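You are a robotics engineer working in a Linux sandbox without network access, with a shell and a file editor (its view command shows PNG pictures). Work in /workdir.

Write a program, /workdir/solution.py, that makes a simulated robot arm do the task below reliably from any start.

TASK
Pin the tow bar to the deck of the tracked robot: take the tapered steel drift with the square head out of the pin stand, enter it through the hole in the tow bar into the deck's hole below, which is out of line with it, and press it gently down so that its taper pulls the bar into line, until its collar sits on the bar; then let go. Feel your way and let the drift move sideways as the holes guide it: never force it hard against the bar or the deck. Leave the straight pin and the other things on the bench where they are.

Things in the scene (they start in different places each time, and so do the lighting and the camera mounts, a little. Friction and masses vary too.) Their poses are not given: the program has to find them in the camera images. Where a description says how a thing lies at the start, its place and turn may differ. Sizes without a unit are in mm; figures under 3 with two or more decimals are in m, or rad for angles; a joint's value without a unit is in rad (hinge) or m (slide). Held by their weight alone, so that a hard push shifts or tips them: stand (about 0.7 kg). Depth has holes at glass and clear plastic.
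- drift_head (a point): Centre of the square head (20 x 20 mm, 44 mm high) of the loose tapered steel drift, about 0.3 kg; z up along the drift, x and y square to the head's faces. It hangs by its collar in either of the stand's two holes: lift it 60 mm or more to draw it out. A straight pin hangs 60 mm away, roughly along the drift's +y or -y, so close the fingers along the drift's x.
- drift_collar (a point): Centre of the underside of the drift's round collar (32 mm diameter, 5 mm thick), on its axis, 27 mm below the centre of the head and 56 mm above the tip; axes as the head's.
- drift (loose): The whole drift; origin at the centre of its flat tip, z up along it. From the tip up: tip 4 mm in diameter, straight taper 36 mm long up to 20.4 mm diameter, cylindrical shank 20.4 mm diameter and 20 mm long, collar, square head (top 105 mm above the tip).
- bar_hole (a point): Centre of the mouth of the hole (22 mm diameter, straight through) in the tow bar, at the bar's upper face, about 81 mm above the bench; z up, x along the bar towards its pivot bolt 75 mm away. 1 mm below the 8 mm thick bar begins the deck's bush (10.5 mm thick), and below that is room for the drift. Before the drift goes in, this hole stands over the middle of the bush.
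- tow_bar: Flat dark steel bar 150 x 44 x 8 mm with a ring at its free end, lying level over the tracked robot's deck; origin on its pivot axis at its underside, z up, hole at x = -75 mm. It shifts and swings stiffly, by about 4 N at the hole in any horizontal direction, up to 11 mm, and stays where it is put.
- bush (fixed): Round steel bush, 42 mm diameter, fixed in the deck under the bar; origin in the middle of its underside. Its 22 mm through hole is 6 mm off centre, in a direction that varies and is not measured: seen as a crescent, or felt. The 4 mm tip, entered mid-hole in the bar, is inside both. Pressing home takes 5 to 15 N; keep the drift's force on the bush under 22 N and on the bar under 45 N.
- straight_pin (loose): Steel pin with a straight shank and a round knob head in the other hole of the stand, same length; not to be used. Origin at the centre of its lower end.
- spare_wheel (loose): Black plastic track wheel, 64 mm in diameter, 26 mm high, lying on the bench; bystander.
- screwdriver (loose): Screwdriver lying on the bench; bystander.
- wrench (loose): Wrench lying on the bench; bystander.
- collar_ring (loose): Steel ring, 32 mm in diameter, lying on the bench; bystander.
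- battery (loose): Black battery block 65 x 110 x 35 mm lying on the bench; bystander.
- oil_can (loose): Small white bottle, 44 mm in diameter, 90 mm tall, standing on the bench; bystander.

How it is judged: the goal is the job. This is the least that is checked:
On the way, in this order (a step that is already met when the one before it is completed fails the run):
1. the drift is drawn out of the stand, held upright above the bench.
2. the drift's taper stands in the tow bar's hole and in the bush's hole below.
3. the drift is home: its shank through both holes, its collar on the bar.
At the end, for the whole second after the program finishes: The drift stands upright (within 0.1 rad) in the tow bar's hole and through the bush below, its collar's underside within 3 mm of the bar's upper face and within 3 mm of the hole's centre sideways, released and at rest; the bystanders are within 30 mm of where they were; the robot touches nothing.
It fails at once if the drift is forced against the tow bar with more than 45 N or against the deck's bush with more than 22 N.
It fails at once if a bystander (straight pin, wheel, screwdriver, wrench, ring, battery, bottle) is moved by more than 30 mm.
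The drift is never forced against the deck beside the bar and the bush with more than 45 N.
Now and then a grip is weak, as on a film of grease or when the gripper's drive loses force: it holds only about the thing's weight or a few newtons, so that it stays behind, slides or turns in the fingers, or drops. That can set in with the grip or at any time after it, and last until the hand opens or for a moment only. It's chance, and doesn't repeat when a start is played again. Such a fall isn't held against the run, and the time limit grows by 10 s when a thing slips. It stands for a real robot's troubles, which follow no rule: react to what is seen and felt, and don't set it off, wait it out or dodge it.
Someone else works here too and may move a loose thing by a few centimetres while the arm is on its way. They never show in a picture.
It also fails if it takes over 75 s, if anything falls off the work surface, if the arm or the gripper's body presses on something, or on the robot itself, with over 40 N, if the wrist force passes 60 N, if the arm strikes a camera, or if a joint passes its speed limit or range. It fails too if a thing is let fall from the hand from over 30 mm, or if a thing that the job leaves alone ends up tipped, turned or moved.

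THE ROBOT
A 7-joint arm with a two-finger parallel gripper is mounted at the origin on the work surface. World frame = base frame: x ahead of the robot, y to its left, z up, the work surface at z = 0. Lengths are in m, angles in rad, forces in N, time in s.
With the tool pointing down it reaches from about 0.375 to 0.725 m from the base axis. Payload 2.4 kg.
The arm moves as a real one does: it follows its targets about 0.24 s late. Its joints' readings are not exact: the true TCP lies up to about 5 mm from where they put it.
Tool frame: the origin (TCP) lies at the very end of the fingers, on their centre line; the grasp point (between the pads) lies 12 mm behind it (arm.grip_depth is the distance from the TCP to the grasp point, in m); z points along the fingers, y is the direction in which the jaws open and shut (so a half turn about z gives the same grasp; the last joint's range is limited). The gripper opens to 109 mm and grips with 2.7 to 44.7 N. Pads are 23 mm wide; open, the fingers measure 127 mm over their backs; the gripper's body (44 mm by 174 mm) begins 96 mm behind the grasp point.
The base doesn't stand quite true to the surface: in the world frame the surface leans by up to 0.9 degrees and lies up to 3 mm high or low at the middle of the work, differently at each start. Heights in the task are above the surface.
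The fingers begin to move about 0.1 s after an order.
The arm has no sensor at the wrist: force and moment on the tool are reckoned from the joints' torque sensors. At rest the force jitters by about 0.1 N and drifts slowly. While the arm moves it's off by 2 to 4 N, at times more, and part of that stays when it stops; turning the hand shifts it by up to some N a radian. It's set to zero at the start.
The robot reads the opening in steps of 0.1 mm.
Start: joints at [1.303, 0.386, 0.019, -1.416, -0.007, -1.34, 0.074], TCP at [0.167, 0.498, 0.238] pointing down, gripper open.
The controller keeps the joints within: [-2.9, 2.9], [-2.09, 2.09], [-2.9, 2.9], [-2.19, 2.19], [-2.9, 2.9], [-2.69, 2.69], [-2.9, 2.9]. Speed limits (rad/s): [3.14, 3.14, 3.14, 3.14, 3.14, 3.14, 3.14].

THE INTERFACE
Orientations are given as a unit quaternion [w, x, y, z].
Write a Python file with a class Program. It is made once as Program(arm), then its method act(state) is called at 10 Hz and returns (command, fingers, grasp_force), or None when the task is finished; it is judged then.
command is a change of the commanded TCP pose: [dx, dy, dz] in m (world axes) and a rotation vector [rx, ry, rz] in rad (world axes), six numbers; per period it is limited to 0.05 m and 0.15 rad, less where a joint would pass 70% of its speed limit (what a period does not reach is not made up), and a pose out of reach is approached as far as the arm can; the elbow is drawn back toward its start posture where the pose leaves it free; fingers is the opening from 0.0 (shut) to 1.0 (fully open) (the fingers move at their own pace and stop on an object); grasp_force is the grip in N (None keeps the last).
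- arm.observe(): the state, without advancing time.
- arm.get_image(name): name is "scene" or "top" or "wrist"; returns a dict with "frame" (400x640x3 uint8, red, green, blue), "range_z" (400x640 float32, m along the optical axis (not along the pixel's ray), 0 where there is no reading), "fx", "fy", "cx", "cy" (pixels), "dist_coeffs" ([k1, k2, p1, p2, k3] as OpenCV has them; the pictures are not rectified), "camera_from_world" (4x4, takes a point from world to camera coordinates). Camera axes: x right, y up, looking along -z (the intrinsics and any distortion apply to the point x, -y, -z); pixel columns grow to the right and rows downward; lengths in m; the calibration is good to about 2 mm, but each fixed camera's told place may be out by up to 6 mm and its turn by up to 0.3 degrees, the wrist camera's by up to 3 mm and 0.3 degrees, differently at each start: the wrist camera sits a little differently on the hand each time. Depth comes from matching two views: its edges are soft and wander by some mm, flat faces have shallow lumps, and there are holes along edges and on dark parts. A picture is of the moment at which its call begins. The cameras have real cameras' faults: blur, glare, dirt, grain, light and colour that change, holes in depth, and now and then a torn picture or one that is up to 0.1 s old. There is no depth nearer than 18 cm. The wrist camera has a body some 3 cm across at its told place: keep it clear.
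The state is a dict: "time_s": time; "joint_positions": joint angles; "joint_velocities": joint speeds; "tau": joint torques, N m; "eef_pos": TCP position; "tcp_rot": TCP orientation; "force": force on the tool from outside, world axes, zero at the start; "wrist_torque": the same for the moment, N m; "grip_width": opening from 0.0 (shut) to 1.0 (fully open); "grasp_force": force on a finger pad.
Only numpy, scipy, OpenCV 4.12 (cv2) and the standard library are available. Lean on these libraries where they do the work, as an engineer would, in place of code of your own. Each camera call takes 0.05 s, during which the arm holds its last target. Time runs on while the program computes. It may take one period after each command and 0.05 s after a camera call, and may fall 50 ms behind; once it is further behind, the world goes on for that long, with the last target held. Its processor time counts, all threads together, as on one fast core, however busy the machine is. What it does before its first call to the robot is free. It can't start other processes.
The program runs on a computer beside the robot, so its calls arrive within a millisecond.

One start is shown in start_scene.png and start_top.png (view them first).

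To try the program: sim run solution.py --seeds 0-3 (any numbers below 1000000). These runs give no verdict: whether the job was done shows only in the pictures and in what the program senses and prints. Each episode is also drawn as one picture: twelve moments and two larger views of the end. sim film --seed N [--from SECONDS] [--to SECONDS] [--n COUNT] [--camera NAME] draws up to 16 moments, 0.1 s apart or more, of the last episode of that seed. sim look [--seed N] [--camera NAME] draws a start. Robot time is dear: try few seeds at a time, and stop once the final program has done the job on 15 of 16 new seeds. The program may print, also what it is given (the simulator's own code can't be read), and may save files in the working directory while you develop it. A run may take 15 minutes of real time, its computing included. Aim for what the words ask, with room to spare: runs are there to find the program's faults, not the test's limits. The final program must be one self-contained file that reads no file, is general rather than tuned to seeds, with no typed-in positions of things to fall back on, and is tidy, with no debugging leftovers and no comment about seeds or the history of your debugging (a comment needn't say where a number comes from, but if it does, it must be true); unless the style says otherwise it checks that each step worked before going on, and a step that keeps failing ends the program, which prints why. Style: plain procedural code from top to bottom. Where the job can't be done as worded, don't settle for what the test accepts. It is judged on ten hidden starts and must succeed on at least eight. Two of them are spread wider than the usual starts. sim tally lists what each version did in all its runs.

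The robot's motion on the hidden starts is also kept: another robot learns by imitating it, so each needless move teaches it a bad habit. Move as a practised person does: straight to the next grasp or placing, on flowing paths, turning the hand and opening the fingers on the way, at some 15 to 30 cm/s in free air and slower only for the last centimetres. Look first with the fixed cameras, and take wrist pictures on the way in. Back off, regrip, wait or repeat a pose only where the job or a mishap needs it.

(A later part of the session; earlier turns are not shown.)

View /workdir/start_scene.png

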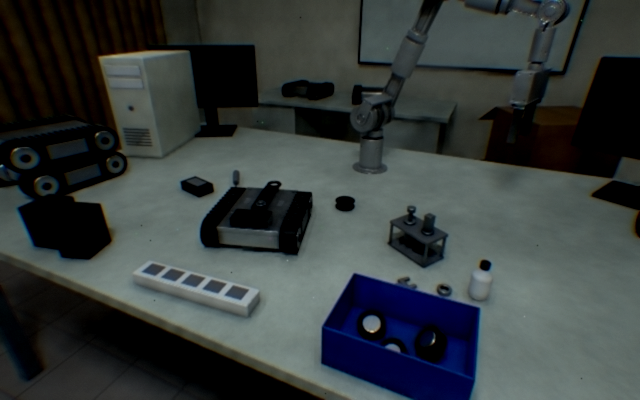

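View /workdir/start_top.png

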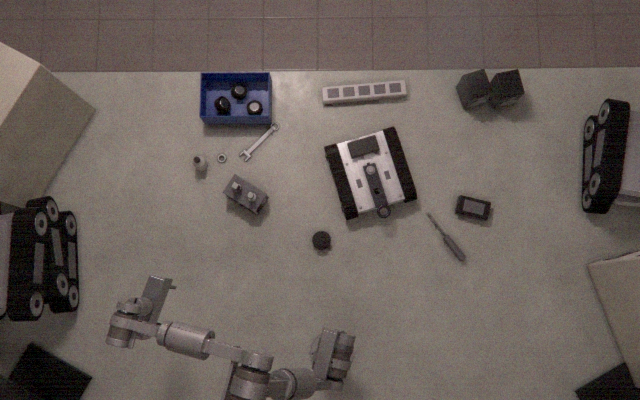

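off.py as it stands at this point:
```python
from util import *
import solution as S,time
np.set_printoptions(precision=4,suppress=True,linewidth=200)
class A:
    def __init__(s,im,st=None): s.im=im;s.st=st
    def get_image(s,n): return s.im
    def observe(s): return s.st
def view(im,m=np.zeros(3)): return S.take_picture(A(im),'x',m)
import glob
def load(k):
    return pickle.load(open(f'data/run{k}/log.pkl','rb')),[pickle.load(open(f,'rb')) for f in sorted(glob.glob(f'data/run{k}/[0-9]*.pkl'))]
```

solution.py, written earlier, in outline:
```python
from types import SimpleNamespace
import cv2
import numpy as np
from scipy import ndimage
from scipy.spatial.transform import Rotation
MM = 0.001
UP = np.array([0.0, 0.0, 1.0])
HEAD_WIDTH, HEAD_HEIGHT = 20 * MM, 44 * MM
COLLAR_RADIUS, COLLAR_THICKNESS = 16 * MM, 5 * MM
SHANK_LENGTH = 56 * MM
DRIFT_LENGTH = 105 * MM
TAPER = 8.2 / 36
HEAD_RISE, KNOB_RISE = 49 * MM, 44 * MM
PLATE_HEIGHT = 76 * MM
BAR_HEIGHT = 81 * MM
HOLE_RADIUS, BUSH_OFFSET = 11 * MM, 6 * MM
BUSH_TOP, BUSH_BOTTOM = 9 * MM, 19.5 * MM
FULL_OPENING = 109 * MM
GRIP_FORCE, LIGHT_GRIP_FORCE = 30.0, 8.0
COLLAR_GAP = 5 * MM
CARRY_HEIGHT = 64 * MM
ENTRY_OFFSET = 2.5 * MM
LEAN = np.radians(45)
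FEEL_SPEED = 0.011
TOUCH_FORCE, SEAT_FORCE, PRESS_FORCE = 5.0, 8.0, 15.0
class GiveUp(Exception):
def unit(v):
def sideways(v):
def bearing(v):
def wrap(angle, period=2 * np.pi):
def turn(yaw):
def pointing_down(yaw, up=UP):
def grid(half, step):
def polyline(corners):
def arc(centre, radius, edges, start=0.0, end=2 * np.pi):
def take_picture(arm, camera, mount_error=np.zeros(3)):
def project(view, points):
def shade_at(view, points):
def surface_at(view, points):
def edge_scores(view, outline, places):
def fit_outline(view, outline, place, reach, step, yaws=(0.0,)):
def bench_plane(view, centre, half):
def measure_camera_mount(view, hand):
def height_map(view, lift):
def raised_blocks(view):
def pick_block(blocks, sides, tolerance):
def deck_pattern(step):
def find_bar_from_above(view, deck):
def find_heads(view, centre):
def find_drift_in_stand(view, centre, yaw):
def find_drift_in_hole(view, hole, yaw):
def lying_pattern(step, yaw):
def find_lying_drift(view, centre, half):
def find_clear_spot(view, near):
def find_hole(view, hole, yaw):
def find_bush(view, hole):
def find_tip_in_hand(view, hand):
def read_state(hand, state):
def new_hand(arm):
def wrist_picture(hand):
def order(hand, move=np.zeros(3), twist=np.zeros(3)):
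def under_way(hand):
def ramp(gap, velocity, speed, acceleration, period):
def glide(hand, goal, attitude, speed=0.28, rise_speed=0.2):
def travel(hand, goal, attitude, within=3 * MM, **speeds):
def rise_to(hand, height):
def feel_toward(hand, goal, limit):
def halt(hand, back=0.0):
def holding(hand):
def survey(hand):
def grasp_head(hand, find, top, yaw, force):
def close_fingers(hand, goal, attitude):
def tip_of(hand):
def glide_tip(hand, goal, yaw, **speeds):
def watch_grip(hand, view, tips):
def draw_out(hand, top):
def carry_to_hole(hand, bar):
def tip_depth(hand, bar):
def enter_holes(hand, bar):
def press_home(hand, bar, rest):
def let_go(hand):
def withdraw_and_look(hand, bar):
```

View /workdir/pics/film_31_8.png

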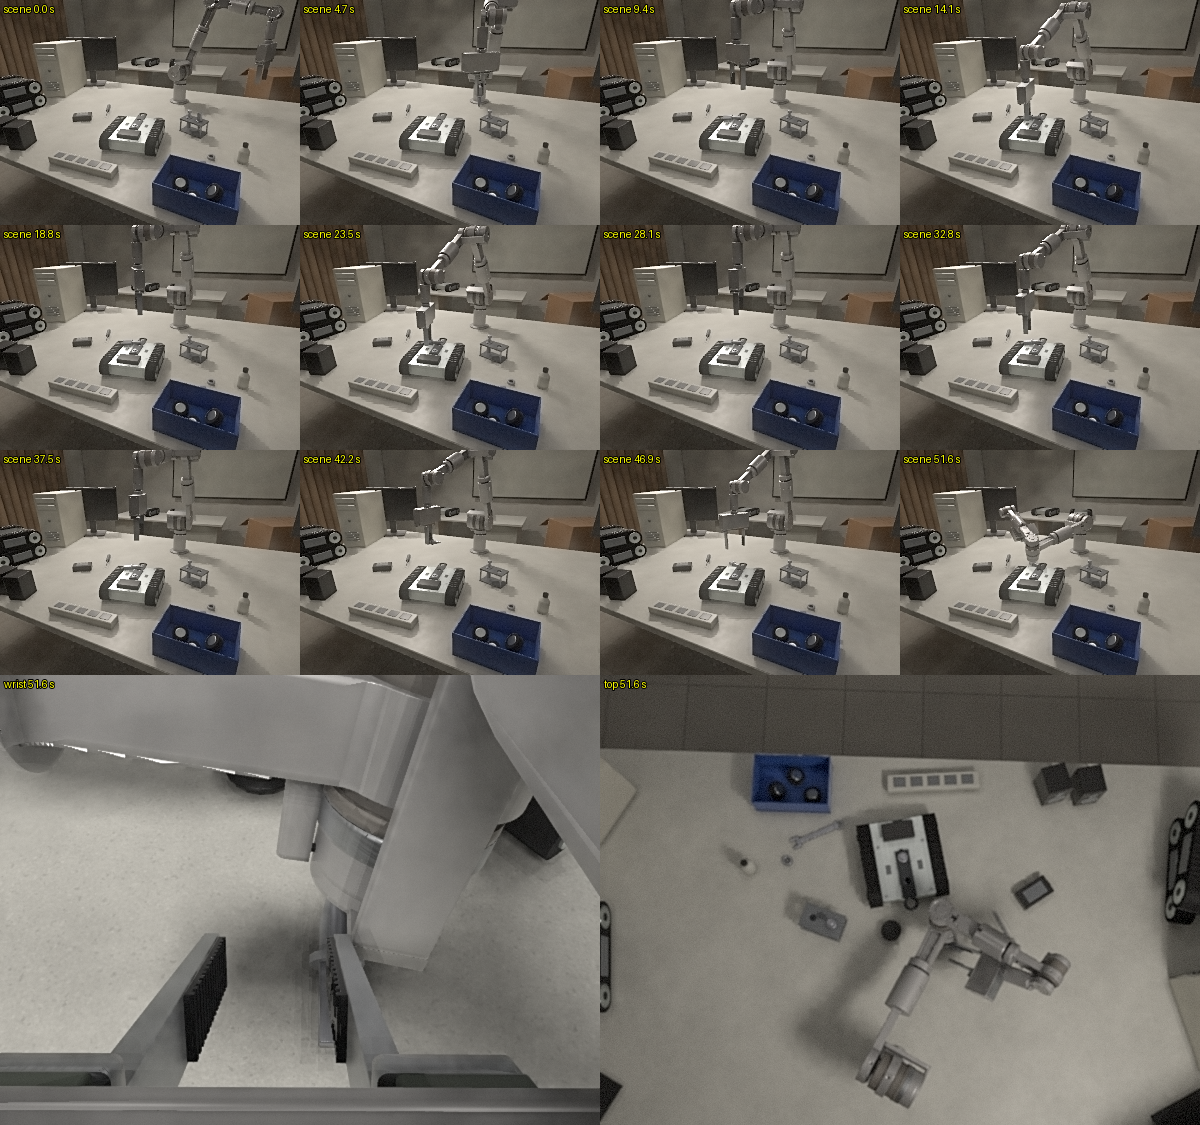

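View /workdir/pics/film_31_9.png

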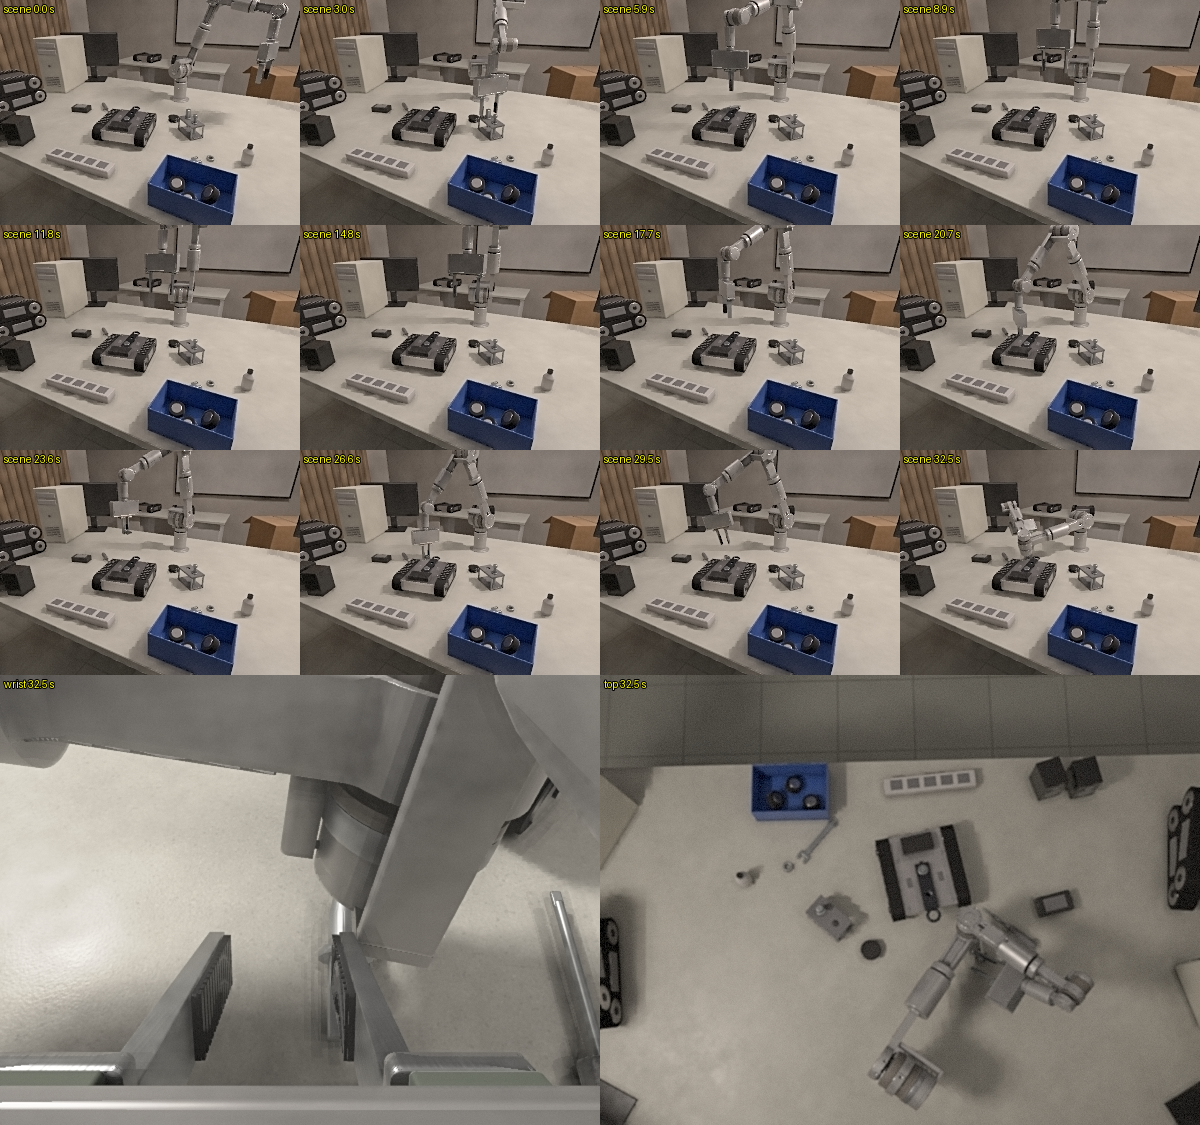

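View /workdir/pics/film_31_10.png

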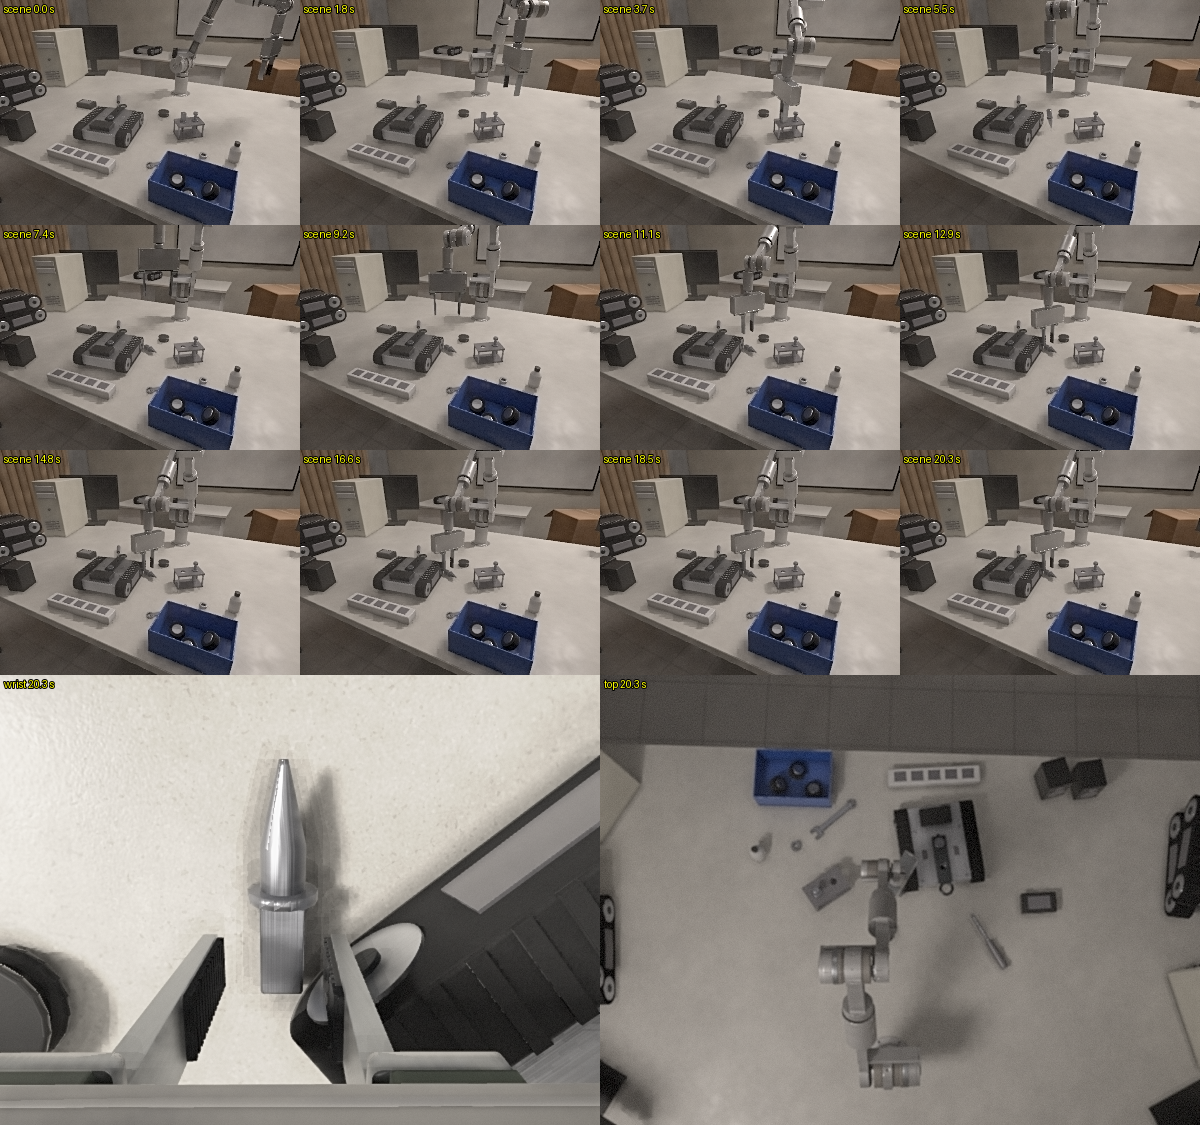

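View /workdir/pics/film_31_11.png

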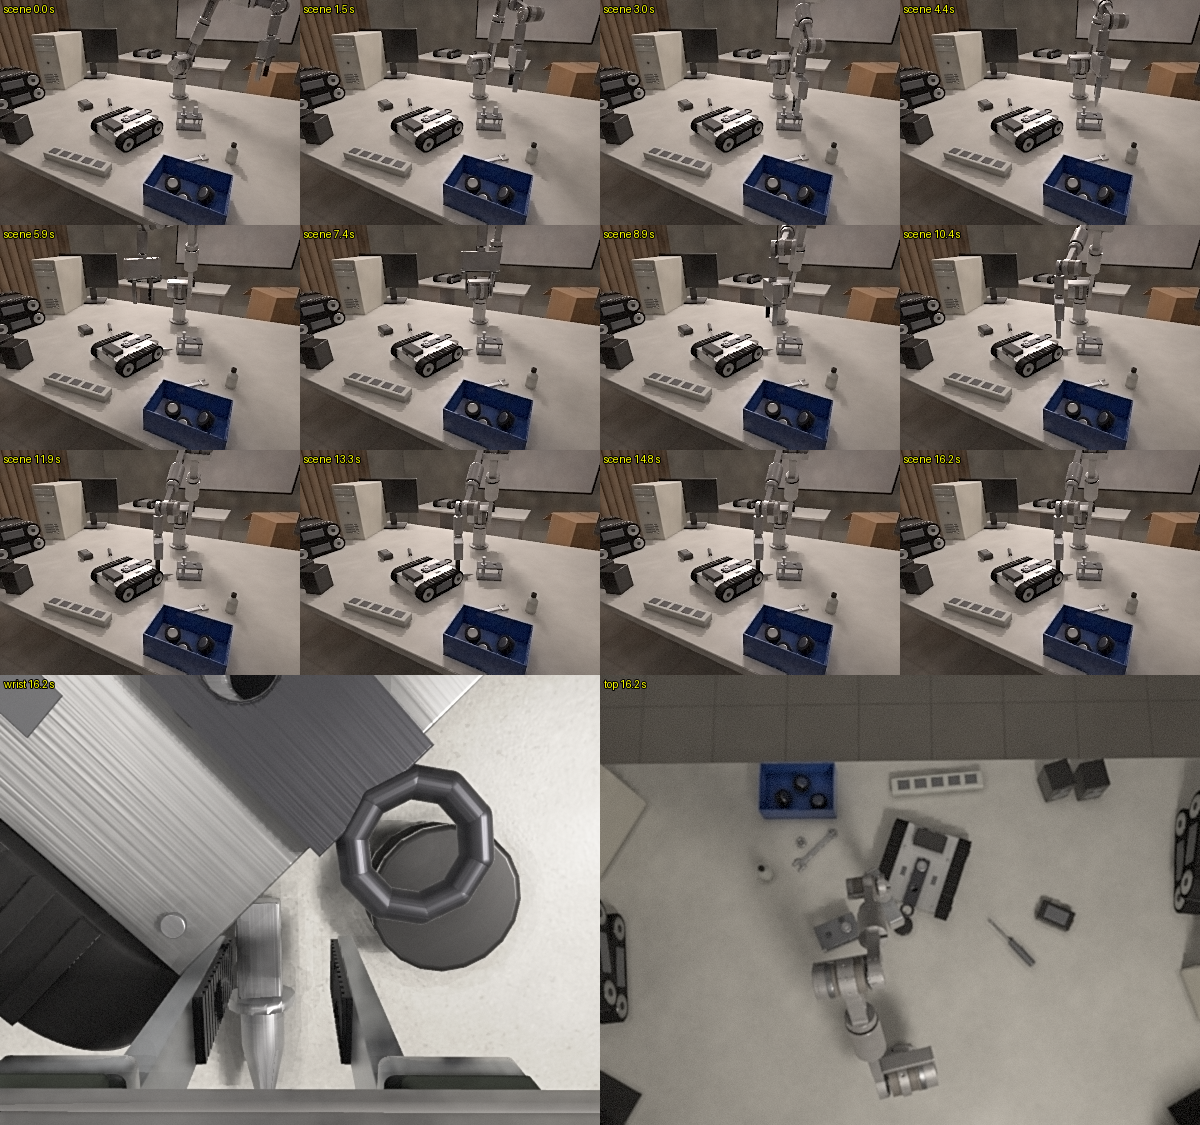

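```bash
cd /workdir; cat > kin.py <<'E'
from off import *
from scipy.optimize import least_squares
L=[]
for f in glob.glob('data/run*/log.pkl'): L+=[s for s,c in pickle.load(open(f,'rb'))][::3]
Q=np.array([s['joint_positions'] for s in L]);P=np.array([s['eef_pos'] for s in L]);R=Rot.from_quat([s['tcp_rot'] for s in L],scalar_first=True).as_matrix()
print(len(Q),Q.min(0),Q.max(0))
q0=Q[0]
def fk(x,Q):
    Rr=np.tile(np.eye(3),(len(Q),1,1));p=np.zeros((len(Q),3))
    for i in range(7):
        w=x[6*i:6*i+3];w=w/np.linalg.norm(w);c=x[6*i+3:6*i+6];Ri=Rot.from_rotvec((Q[:,i]-q0[i])[:,None]*w).as_matrix()
        p=p+np.einsum('nij,nj->ni',Rr,c-Ri@c);Rr=Rr@Ri
    return p+Rr@P[0],Rr@R[0]
def res(x):
    p,r=fk(x,Q);X=x.reshape(7,6)
    return np.r_[(p-P).ravel(),.3*Rot.from_matrix(r@R.transpose(0,2,1)).as_rotvec().ravel(),np.linalg.norm(X[:,:3],axis=1)-1,1e-3*((X[:,3:]-[.1,.35,.5])*X[:,:3]).sum(1)]
rv=Rot.from_matrix(R@R[0].T).as_rotvec();near=np.linalg.norm(Q-q0,axis=1)<.5
W=np.linalg.lstsq((Q-q0)[near],rv[near],rcond=1e-3)[0]
best=None
for t in range(4):
    x=np.c_[W+np.random.randn(7,3)*.3*t,np.tile([.1,.3,.5],(7,1))].ravel();r=least_squares(res,x,max_nfev=60);print(r.cost)
    if best is None or r.cost<best.cost:best=r
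    if r.cost<1e-4:break
print(best.x.reshape(7,6),best.fun.std());pickle.dump((best.x,q0,P[0],R[0]),open('data/kin.pkl','wb'))
E
OMP_NUM_THREADS=2 python3 kin.py
```

```text
553 [-0.338   0.2289 -0.2999 -1.855  -0.0532 -1.7171 -2.0153] [ 1.3054  0.7577  0.0683 -0.7853  0.1341 -0.8259  0.1641]
5.4892929304446e-25
[[-0.      0.      1.     -0.      0.      0.5   ]
 [-0.965   0.2624  0.      0.0045 -0.0012  0.2257]
 [ 0.0987  0.3631  0.9265 -0.0228  0.1587  0.5881]
 [ 0.9701 -0.2428 -0.0082  0.056   0.1687  0.6584]
 [ 0.2343  0.9441 -0.232   0.0972  0.3772  0.6078]
 [ 0.9703 -0.2417 -0.0037  0.1389  0.5049  0.5759]
 [-0.0048 -0.004  -1.      0.1641  0.4982  0.4991]] 1.5638970311398692e-14
```

```bash
cd /workdir; cat > kin2.py <<'E'
from off import *
from solution import pointing_down,turn,UP
x,q0,p0,R0=pickle.load(open('data/kin.pkl','rb'));X=x.reshape(7,6);qs=np.array([1.303,0.386,0.019,-1.416,-0.007,-1.34,0.074])
def fk(q):
    R=np.eye(3);p=np.zeros(3);W=[];C=[]
    for i in range(7):
        w,c=X[i,:3],X[i,3:];W.append(R@w);C.append(R@c+p);Ri=Rot.from_rotvec(w*(q[i]-q0[i])).as_matrix();p=p+R@(c-Ri@c);R=R@Ri
    t=p+R@p0;W=np.array(W);C=np.array(C)
    return t,R@R0,np.r_[np.cross(W,t-C).T,W.T],C
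def go(q,p,r,n=25,k=.15,m=np.ones(7)):
    t0,Ra,_,_=fk(q);rv=(r*Rot.from_matrix(Ra).inv()).as_rotvec()
    for i in range(n+40):
        u=min(1,(i+1)/n);t,R,J,C=fk(q);e=np.r_[t0+u*(p-t0)-t,(Rot.from_rotvec(rv*u)*Rot.from_matrix(Ra@R.T)).as_rotvec()]
        Jp=J.T@np.linalg.inv(J@J.T+1e-4*np.eye(6));q=q+np.clip(Jp@e+k*(np.eye(7)-np.linalg.pinv(J)@J)@((qs-q)*m),-.2,.2)
        q=np.clip(q,-np.array([2.9,2.09,2.9,2.19,2.9,2.69,2.9]),[2.9,2.09,2.9,2.19,2.9,2.69,2.9])
    return q,np.linalg.norm(e),C[3]
if __name__=='__main__':
  log,_=load('1d64');s=log[-1][0];print(s['joint_positions']);print(go(qs,s['eef_pos'],Rot.from_quat(s['tcp_rot'],scalar_first=True)))
  np.set_printoptions(precision=2)
  for name,z,lean,rs in(('pick',.012,45,(.42,.5,.6)),('hang',.12,-53,(.45,.55,.62))):
    for r in rs:
      for yaw in(-150,-120,-90,-60,-30,0,30,60,90,120,150):
        p=np.array([r,0,z]);q=go(qs,p+[0,0,.1],pointing_down(0))[0];q=go(q,p+[0,0,.1],pointing_down(np.radians(yaw)))[0]
        q,e,el=go(q,p,pointing_down(np.radians(yaw))*Rot.from_euler('y',np.radians(lean)))
        print(name,r,yaw,q,round(e,3),'elbow z %.2f'%el[2])
E
OMP_NUM_THREADS=1 python3 kin2.py
```

```text
[ 0.0578  0.5931 -0.0095 -1.7208  0.0114 -0.828  -1.0339]
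(array([ 0.0812,  0.5996, -0.0445, -1.7133,  0.0382, -0.8298, -1.0575]), np.float64(3.999830917245151e-11), array([0.2611, 0.0115, 0.6136]))
pick 0.42 -150 [ 0.6   1.26 -0.85 -1.26  0.39 -1.6   2.4 ] 0.0 elbow z 0.42
pick 0.42 -120 [ 0.88  1.26 -0.95 -1.48  0.32 -1.28  2.07] 0.0 elbow z 0.42
pick 0.42 -90 [ 1.15  1.29 -1.06 -1.77  0.4  -0.86  1.67] 0.0 elbow z 0.42
pick 0.42 -60 [ 1.32  1.25 -1.07 -2.1   0.68 -0.35  1.08] 0.0 elbow z 0.43
pick 0.42 -30 [ 1.16  0.8  -0.68 -2.19  0.75  0.4   0.49] 0.34 elbow z 0.58
pick 0.42 0 [ 0.97  0.11 -0.7  -2.19  0.25  0.59  0.03] 0.826 elbow z 0.70
pick 0.42 30 [ 0.09  0.9  -0.86 -2.19  1.92 -1.36 -2.8 ] 0.243 elbow z 0.56
pick 0.42 60 [-0.37  0.71 -0.28 -2.13  1.31 -1.02 -2.77] 0.0 elbow z 0.59
pick 0.42 90 [-0.63  0.72  0.25 -1.89  0.65 -1.02 -2.47] 0.0 elbow z 0.57
pick 0.42 120 [-0.58  0.83  0.43 -1.64  0.26 -1.28 -2.43] 0.0 elbow z 0.52
pick 0.42 150 [-0.44  0.92  0.53 -1.46 -0.02 -1.53 -2.55] 0.0 elbow z 0.48
pick 0.5 -150 [ 0.45  1.3  -0.7  -0.94  0.29 -1.76  2.52] 0.0 elbow z 0.40
pick 0.5 -120 [ 0.72  1.28 -0.84 -1.22  0.21 -1.4   2.14] 0.0 elbow z 0.41
pick 0.5 -90 [ 1.    1.28 -1.   -1.56  0.28 -0.94  1.74] 0.0 elbow z 0.42
pick 0.5 -60 [ 1.17  1.27 -1.07 -1.91  0.57 -0.4   1.13] 0.0 elbow z 0.43
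pick 0.5 -30 [ 0.95  0.88 -0.65 -2.19  0.65  0.34  0.45] 0.09 elbow z 0.56
pick 0.5 0 [ 0.43  0.55 -0.34 -2.19 -0.04  0.75  0.25] 0.478 elbow z 0.64
pick 0.5 30 [-0.2   0.57 -0.15 -2.19 -0.96  0.8   0.16] 0.359 elbow z 0.63
pick 0.5 60 [-0.36  0.73 -0.15 -1.95  1.25 -0.95 -2.55] 0.0 elbow z 0.58
pick 0.5 90 [-0.62  0.8   0.35 -1.68  0.56 -1.06 -2.28] 0.0 elbow z 0.53
pick 0.5 120 [-0.54  0.94  0.48 -1.37  0.22 -1.42 -2.32] 0.0 elbow z 0.47
pick 0.5 150 [-0.38  1.05  0.57 -1.13 -0.06 -1.73 -2.51] 0.0 elbow z 0.42
pick 0.6 -150 [ 0.21  1.46 -0.21 -0.27 -0.1  -2.15  2.7 ] 0.0 elbow z 0.29
pick 0.6 -120 [ 0.51  1.33 -0.64 -0.8   0.03 -1.63  2.24] 0.0 elbow z 0.38
pick 0.6 -90 [ 0.8   1.29 -0.88 -1.25  0.12 -1.07  1.83] 0.0 elbow z 0.41
pick 0.6 -60 [ 1.    1.29 -1.04 -1.65  0.41 -0.5   1.22] 0.0 elbow z 0.42
pick 0.6 -30 [ 0.84  0.97 -0.71 -1.99  0.6   0.16  0.43] 0.0 elbow z 0.53
pick 0.6 0 [ 0.25  0.69 -0.2  -2.19 -0.04  0.58  0.19] 0.08 elbow z 0.60
pick 0.6 30 [-0.4   0.65  0.22 -2.19 -0.91  0.51  0.17] 0.063 elbow z 0.59
pick 0.6 60 [-0.57  0.76  0.29 -1.75  0.93 -0.74 -2.14] 0.0 elbow z 0.55
pick 0.6 90 [-0.58  0.93  0.44 -1.37  0.45 -1.16 -2.07] 0.0 elbow z 0.48
pick 0.6 120 [-0.45  1.12  0.53 -0.93  0.15 -1.64 -2.2 ] 0.0 elbow z 0.40
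pick 0.6 150 [-0.22  1.33  0.61 -0.41 -0.16 -2.14 -2.5 ] 0.0 elbow z 0.30
hang 0.45 -150 [ 0.    0.52 -0.72 -2.19  1.74 -1.14  0.55] 0.165 elbow z 0.66
hang 0.45 -120 [-0.21  0.64 -0.55 -1.99  1.28 -1.37  0.55] 0.0 elbow z 0.62
hang 0.45 -90 [-0.26  0.76 -0.39 -1.62  0.96 -1.58  0.54] 0.0 elbow z 0.58
hang 0.45 -60 [-0.21  0.89 -0.24 -1.29  0.68 -1.81  0.47] 0.0 elbow z 0.53
hang 0.45 -30 [-0.09  0.99 -0.14 -1.05  0.4  -2.    0.3 ] 0.0 elbow z 0.49
hang 0.45 0 [ 0.09  1.03 -0.11 -0.97  0.1  -2.07 -0.  ] 0.0 elbow z 0.47
hang 0.45 30 [ 0.31  0.99 -0.14 -1.11 -0.17 -1.93 -0.33] 0.0 elbow z 0.49
hang 0.45 60 [ 0.53  0.87 -0.19 -1.4  -0.39 -1.64 -0.56] 0.0 elbow z 0.54
hang 0.45 90 [ 0.75  0.72 -0.24 -1.79 -0.64 -1.27 -0.65] 0.0 elbow z 0.59
hang 0.45 120 [ 0.91  0.56 -0.31 -2.19 -1.07 -0.9  -0.55] 0.01 elbow z 0.63
hang 0.45 150 [ 1.    0.26 -0.51 -2.19 -1.85 -0.68 -0.34] 0.476 elbow z 0.69
hang 0.55 -150 [ 0.04  0.59 -0.61 -2.11  1.79 -1.03  0.74] 0.0 elbow z 0.64
hang 0.55 -120 [-0.21  0.7  -0.42 -1.76  1.3  -1.3   0.76] 0.0 elbow z 0.60
hang 0.55 -90 [-0.29  0.85 -0.23 -1.34  0.95 -1.59  0.77] 0.0 elbow z 0.55
hang 0.55 -60 [-0.27  1.03 -0.04 -0.91  0.64 -1.91  0.73] 0.0 elbow z 0.47
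hang 0.55 -30 [-0.17  1.22  0.17 -0.47  0.3  -2.28  0.59] 0.0 elbow z 0.38
hang 0.55 0 [-0.02  1.33  0.62 -0.19 -0.47 -2.57  0.17] 0.0 elbow z 0.29
hang 0.55 30 [ 0.21  1.24  0.01 -0.51 -0.33 -2.27 -0.4 ] 0.0 elbow z 0.38
hang 0.55 60 [ 0.43  1.05 -0.14 -1.   -0.46 -1.82 -0.68] 0.0 elbow z 0.47
hang 0.55 90 [ 0.63  0.85 -0.23 -1.49 -0.66 -1.35 -0.8 ] 0.0 elbow z 0.55
hang 0.55 120 [ 0.78  0.68 -0.33 -1.95 -1.05 -0.87 -0.74] 0.0 elbow z 0.61
hang 0.55 150 [ 0.57  0.46 -0.26 -2.19 -2.03 -0.63 -0.32] 0.188 elbow z 0.65
hang 0.62 -150 [ 0.02  0.64 -0.52 -1.94  1.77 -0.93  0.87] 0.0 elbow z 0.62
hang 0.62 -120 [-0.23  0.76 -0.32 -1.57  1.27 -1.25  0.91] 0.0 elbow z 0.58
hang 0.62 -90 [-0.33  0.94 -0.1  -1.11  0.9  -1.6   0.94] 0.0 elbow z 0.51
hang 0.62 -60 [-0.32  1.19  0.22 -0.51  0.52 -2.05  0.98] 0.0 elbow z 0.39
hang 0.62 -30 [-0.56  1.52  2.08 -0.21 -0.53 -2.29  1.23] 0.683 elbow z 0.28
hang 0.62 0 [ 0.14  1.28  1.76 -0.06 -1.11 -2.69 -0.06] 0.795 elbow z 0.24
hang 0.62 30 [ 0.01  1.37  1.22 -0.21 -1.8  -2.49 -0.37] 0.321 elbow z 0.31
hang 0.62 60 [ 0.36  1.24 -0.1  -0.57 -0.55 -2.02 -0.82] 0.0 elbow z 0.39
hang 0.62 90 [ 0.55  0.96 -0.21 -1.24 -0.67 -1.43 -0.91] 0.0 elbow z 0.51
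hang 0.62 120 [ 0.69  0.76 -0.32 -1.76 -1.   -0.88 -0.88] 0.0 elbow z 0.58
hang 0.62 150 [ 0.43  0.54 -0.18 -2.17 -1.98 -0.6  -0.45] 0.0 elbow z 0.63
```

```bash
cd /workdir; cat > kin3.py <<'E'
from kin2 import *
np.set_printoptions(precision=2)
for k in(.03,.15):
  for r,rel in((.42,90),(.46,125),(.46,-125),(.54,125),(.54,-125)):
    for az in(-55,-28,10):
        a=np.radians(az);p=turn(a)@[r,0,.012];y=a+np.radians(rel)
        q=go(qs,np.array([.5,0,.2]),pointing_down(0),k=k)[0];q=go(q,p+[0,0,.15],pointing_down(a),k=k)[0];q=go(q,p+[0,0,.15],pointing_down(a+np.radians(rel)/2),k=k)[0]
        att=pointing_down(y)*Rot.from_euler('y',np.radians(45));o=[]
        for z in(.06,0,.1):
            q,e,el=go(q,p+[0,0,z],att,k=k);o.append((q.copy(),e,el[2]))
        print(k,r,rel,az,o[1][0],'j4',round(min(x[0][3] for x in o),2),'err',round(max(x[1] for x in o),3),'elbow',round(min(x[2] for x in o),2))
E
OMP_NUM_THREADS=1 python3 kin3.py; sim film --seed 9 --from 29 --to 32.4 --n 8 --camera scene
```

```text
0.03 0.42 90 -55 [-1.35  0.77 -0.12 -1.82  0.84 -1.17 -2.65] j4 -1.82 err 0.0 elbow 0.57
0.03 0.42 90 -28 [-0.97  0.75  0.02 -1.85  0.77 -1.11 -2.59] j4 -1.85 err 0.0 elbow 0.57
0.03 0.42 90 10 [-0.47  0.72  0.26 -1.89  0.64 -1.01 -2.46] j4 -1.89 err 0.0 elbow 0.56
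0.03 0.46 125 -55 [-1.33  0.91  0.18 -1.41  0.36 -1.45 -2.55] j4 -1.41 err 0.0 elbow 0.5
0.03 0.46 125 -28 [-0.93  0.9   0.3  -1.44  0.29 -1.43 -2.49] j4 -1.44 err 0.0 elbow 0.5
0.03 0.46 125 10 [-0.38  0.9   0.5  -1.48  0.18 -1.39 -2.38] j4 -1.48 err 0.0 elbow 0.49
0.03 0.46 -125 -55 [-0.19  1.3  -0.94 -1.3   0.33 -1.41  2.12] j4 -1.3 err 0.0 elbow 0.41
0.03 0.46 -125 -28 [ 0.27  1.29 -0.91 -1.3   0.3  -1.41  2.14] j4 -1.3 err 0.0 elbow 0.41
0.03 0.46 -125 10 [ 0.92  1.26 -0.87 -1.31  0.26 -1.4   2.18] j4 -1.31 err 0.0 elbow 0.42
0.03 0.54 125 -55 [-1.33  1.03  0.28 -1.11  0.3  -1.59 -2.41] j4 -1.11 err 0.0 elbow 0.45
0.03 0.54 125 -28 [-0.91  1.03  0.39 -1.13  0.23 -1.58 -2.36] j4 -1.13 err 0.0 elbow 0.44
0.03 0.54 125 10 [-0.32  1.03  0.55 -1.17  0.12 -1.56 -2.28] j4 -1.17 err 0.0 elbow 0.43
0.03 0.54 -125 -55 [-0.36  1.32 -0.81 -1.    0.21 -1.56  2.21] j4 -1.0 err 0.0 elbow 0.39
0.03 0.54 -125 -28 [ 0.11  1.31 -0.78 -1.    0.18 -1.56  2.23] j4 -1.0 err 0.0 elbow 0.4
0.03 0.54 -125 10 [ 0.76  1.29 -0.73 -1.01  0.14 -1.55  2.25] j4 -1.01 err 0.0 elbow 0.4
0.15 0.42 90 -55 [-1.36  0.77 -0.1  -1.83  0.83 -1.16 -2.64] j4 -1.83 err 0.0 elbow 0.57
0.15 0.42 90 -28 [-0.99  0.74  0.05 -1.85  0.75 -1.1  -2.57] j4 -1.85 err 0.0 elbow 0.57
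0.15 0.42 90 10 [-0.52  0.72  0.34 -1.9   0.6  -0.99 -2.42] j4 -1.9 err 0.0 elbow 0.56
0.15 0.46 125 -55 [-1.34  0.91  0.19 -1.41  0.36 -1.45 -2.55] j4 -1.41 err 0.0 elbow 0.5
0.15 0.46 125 -28 [-0.94  0.9   0.32 -1.44  0.28 -1.42 -2.48] j4 -1.44 err 0.0 elbow 0.5
0.15 0.46 125 10 [-0.4   0.9   0.53 -1.48  0.16 -1.39 -2.36] j4 -1.48 err 0.0 elbow 0.49
0.15 0.46 -125 -55 [-0.19  1.3  -0.94 -1.3   0.33 -1.41  2.12] j4 -1.3 err 0.0 elbow 0.41
0.15 0.46 -125 -28 [ 0.27  1.29 -0.91 -1.3   0.3  -1.41  2.14] j4 -1.3 err 0.0 elbow 0.41
0.15 0.46 -125 10 [ 0.92  1.26 -0.87 -1.31  0.26 -1.4   2.18] j4 -1.31 err 0.0 elbow 0.42
0.15 0.54 125 -55 [-1.33  1.03  0.29 -1.11  0.29 -1.59 -2.41] j4 -1.11 err 0.0 elbow 0.45
0.15 0.54 125 -28 [-0.91  1.03  0.4  -1.13  0.22 -1.57 -2.36] j4 -1.13 err 0.0 elbow 0.44
0.15 0.54 125 10 [-0.33  1.03  0.56 -1.17  0.11 -1.56 -2.27] j4 -1.17 err 0.0 elbow 0.43
0.15 0.54 -125 -55 [-0.36  1.32 -0.81 -1.    0.21 -1.56  2.21] j4 -1.0 err 0.0 elbow 0.39
0.15 0.54 -125 -28 [ 0.11  1.31 -0.78 -1.    0.18 -1.56  2.23] j4 -1.0 err 0.0 elbow 0.4
0.15 0.54 -125 10 [ 0.76  1.29 -0.73 -1.01  0.14 -1.55  2.25] j4 -1.01 err 0.0 elbow 0.4
picture: /workdir/pics/part_1_9.png
```

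View /workdir/pics/part_1_9.png

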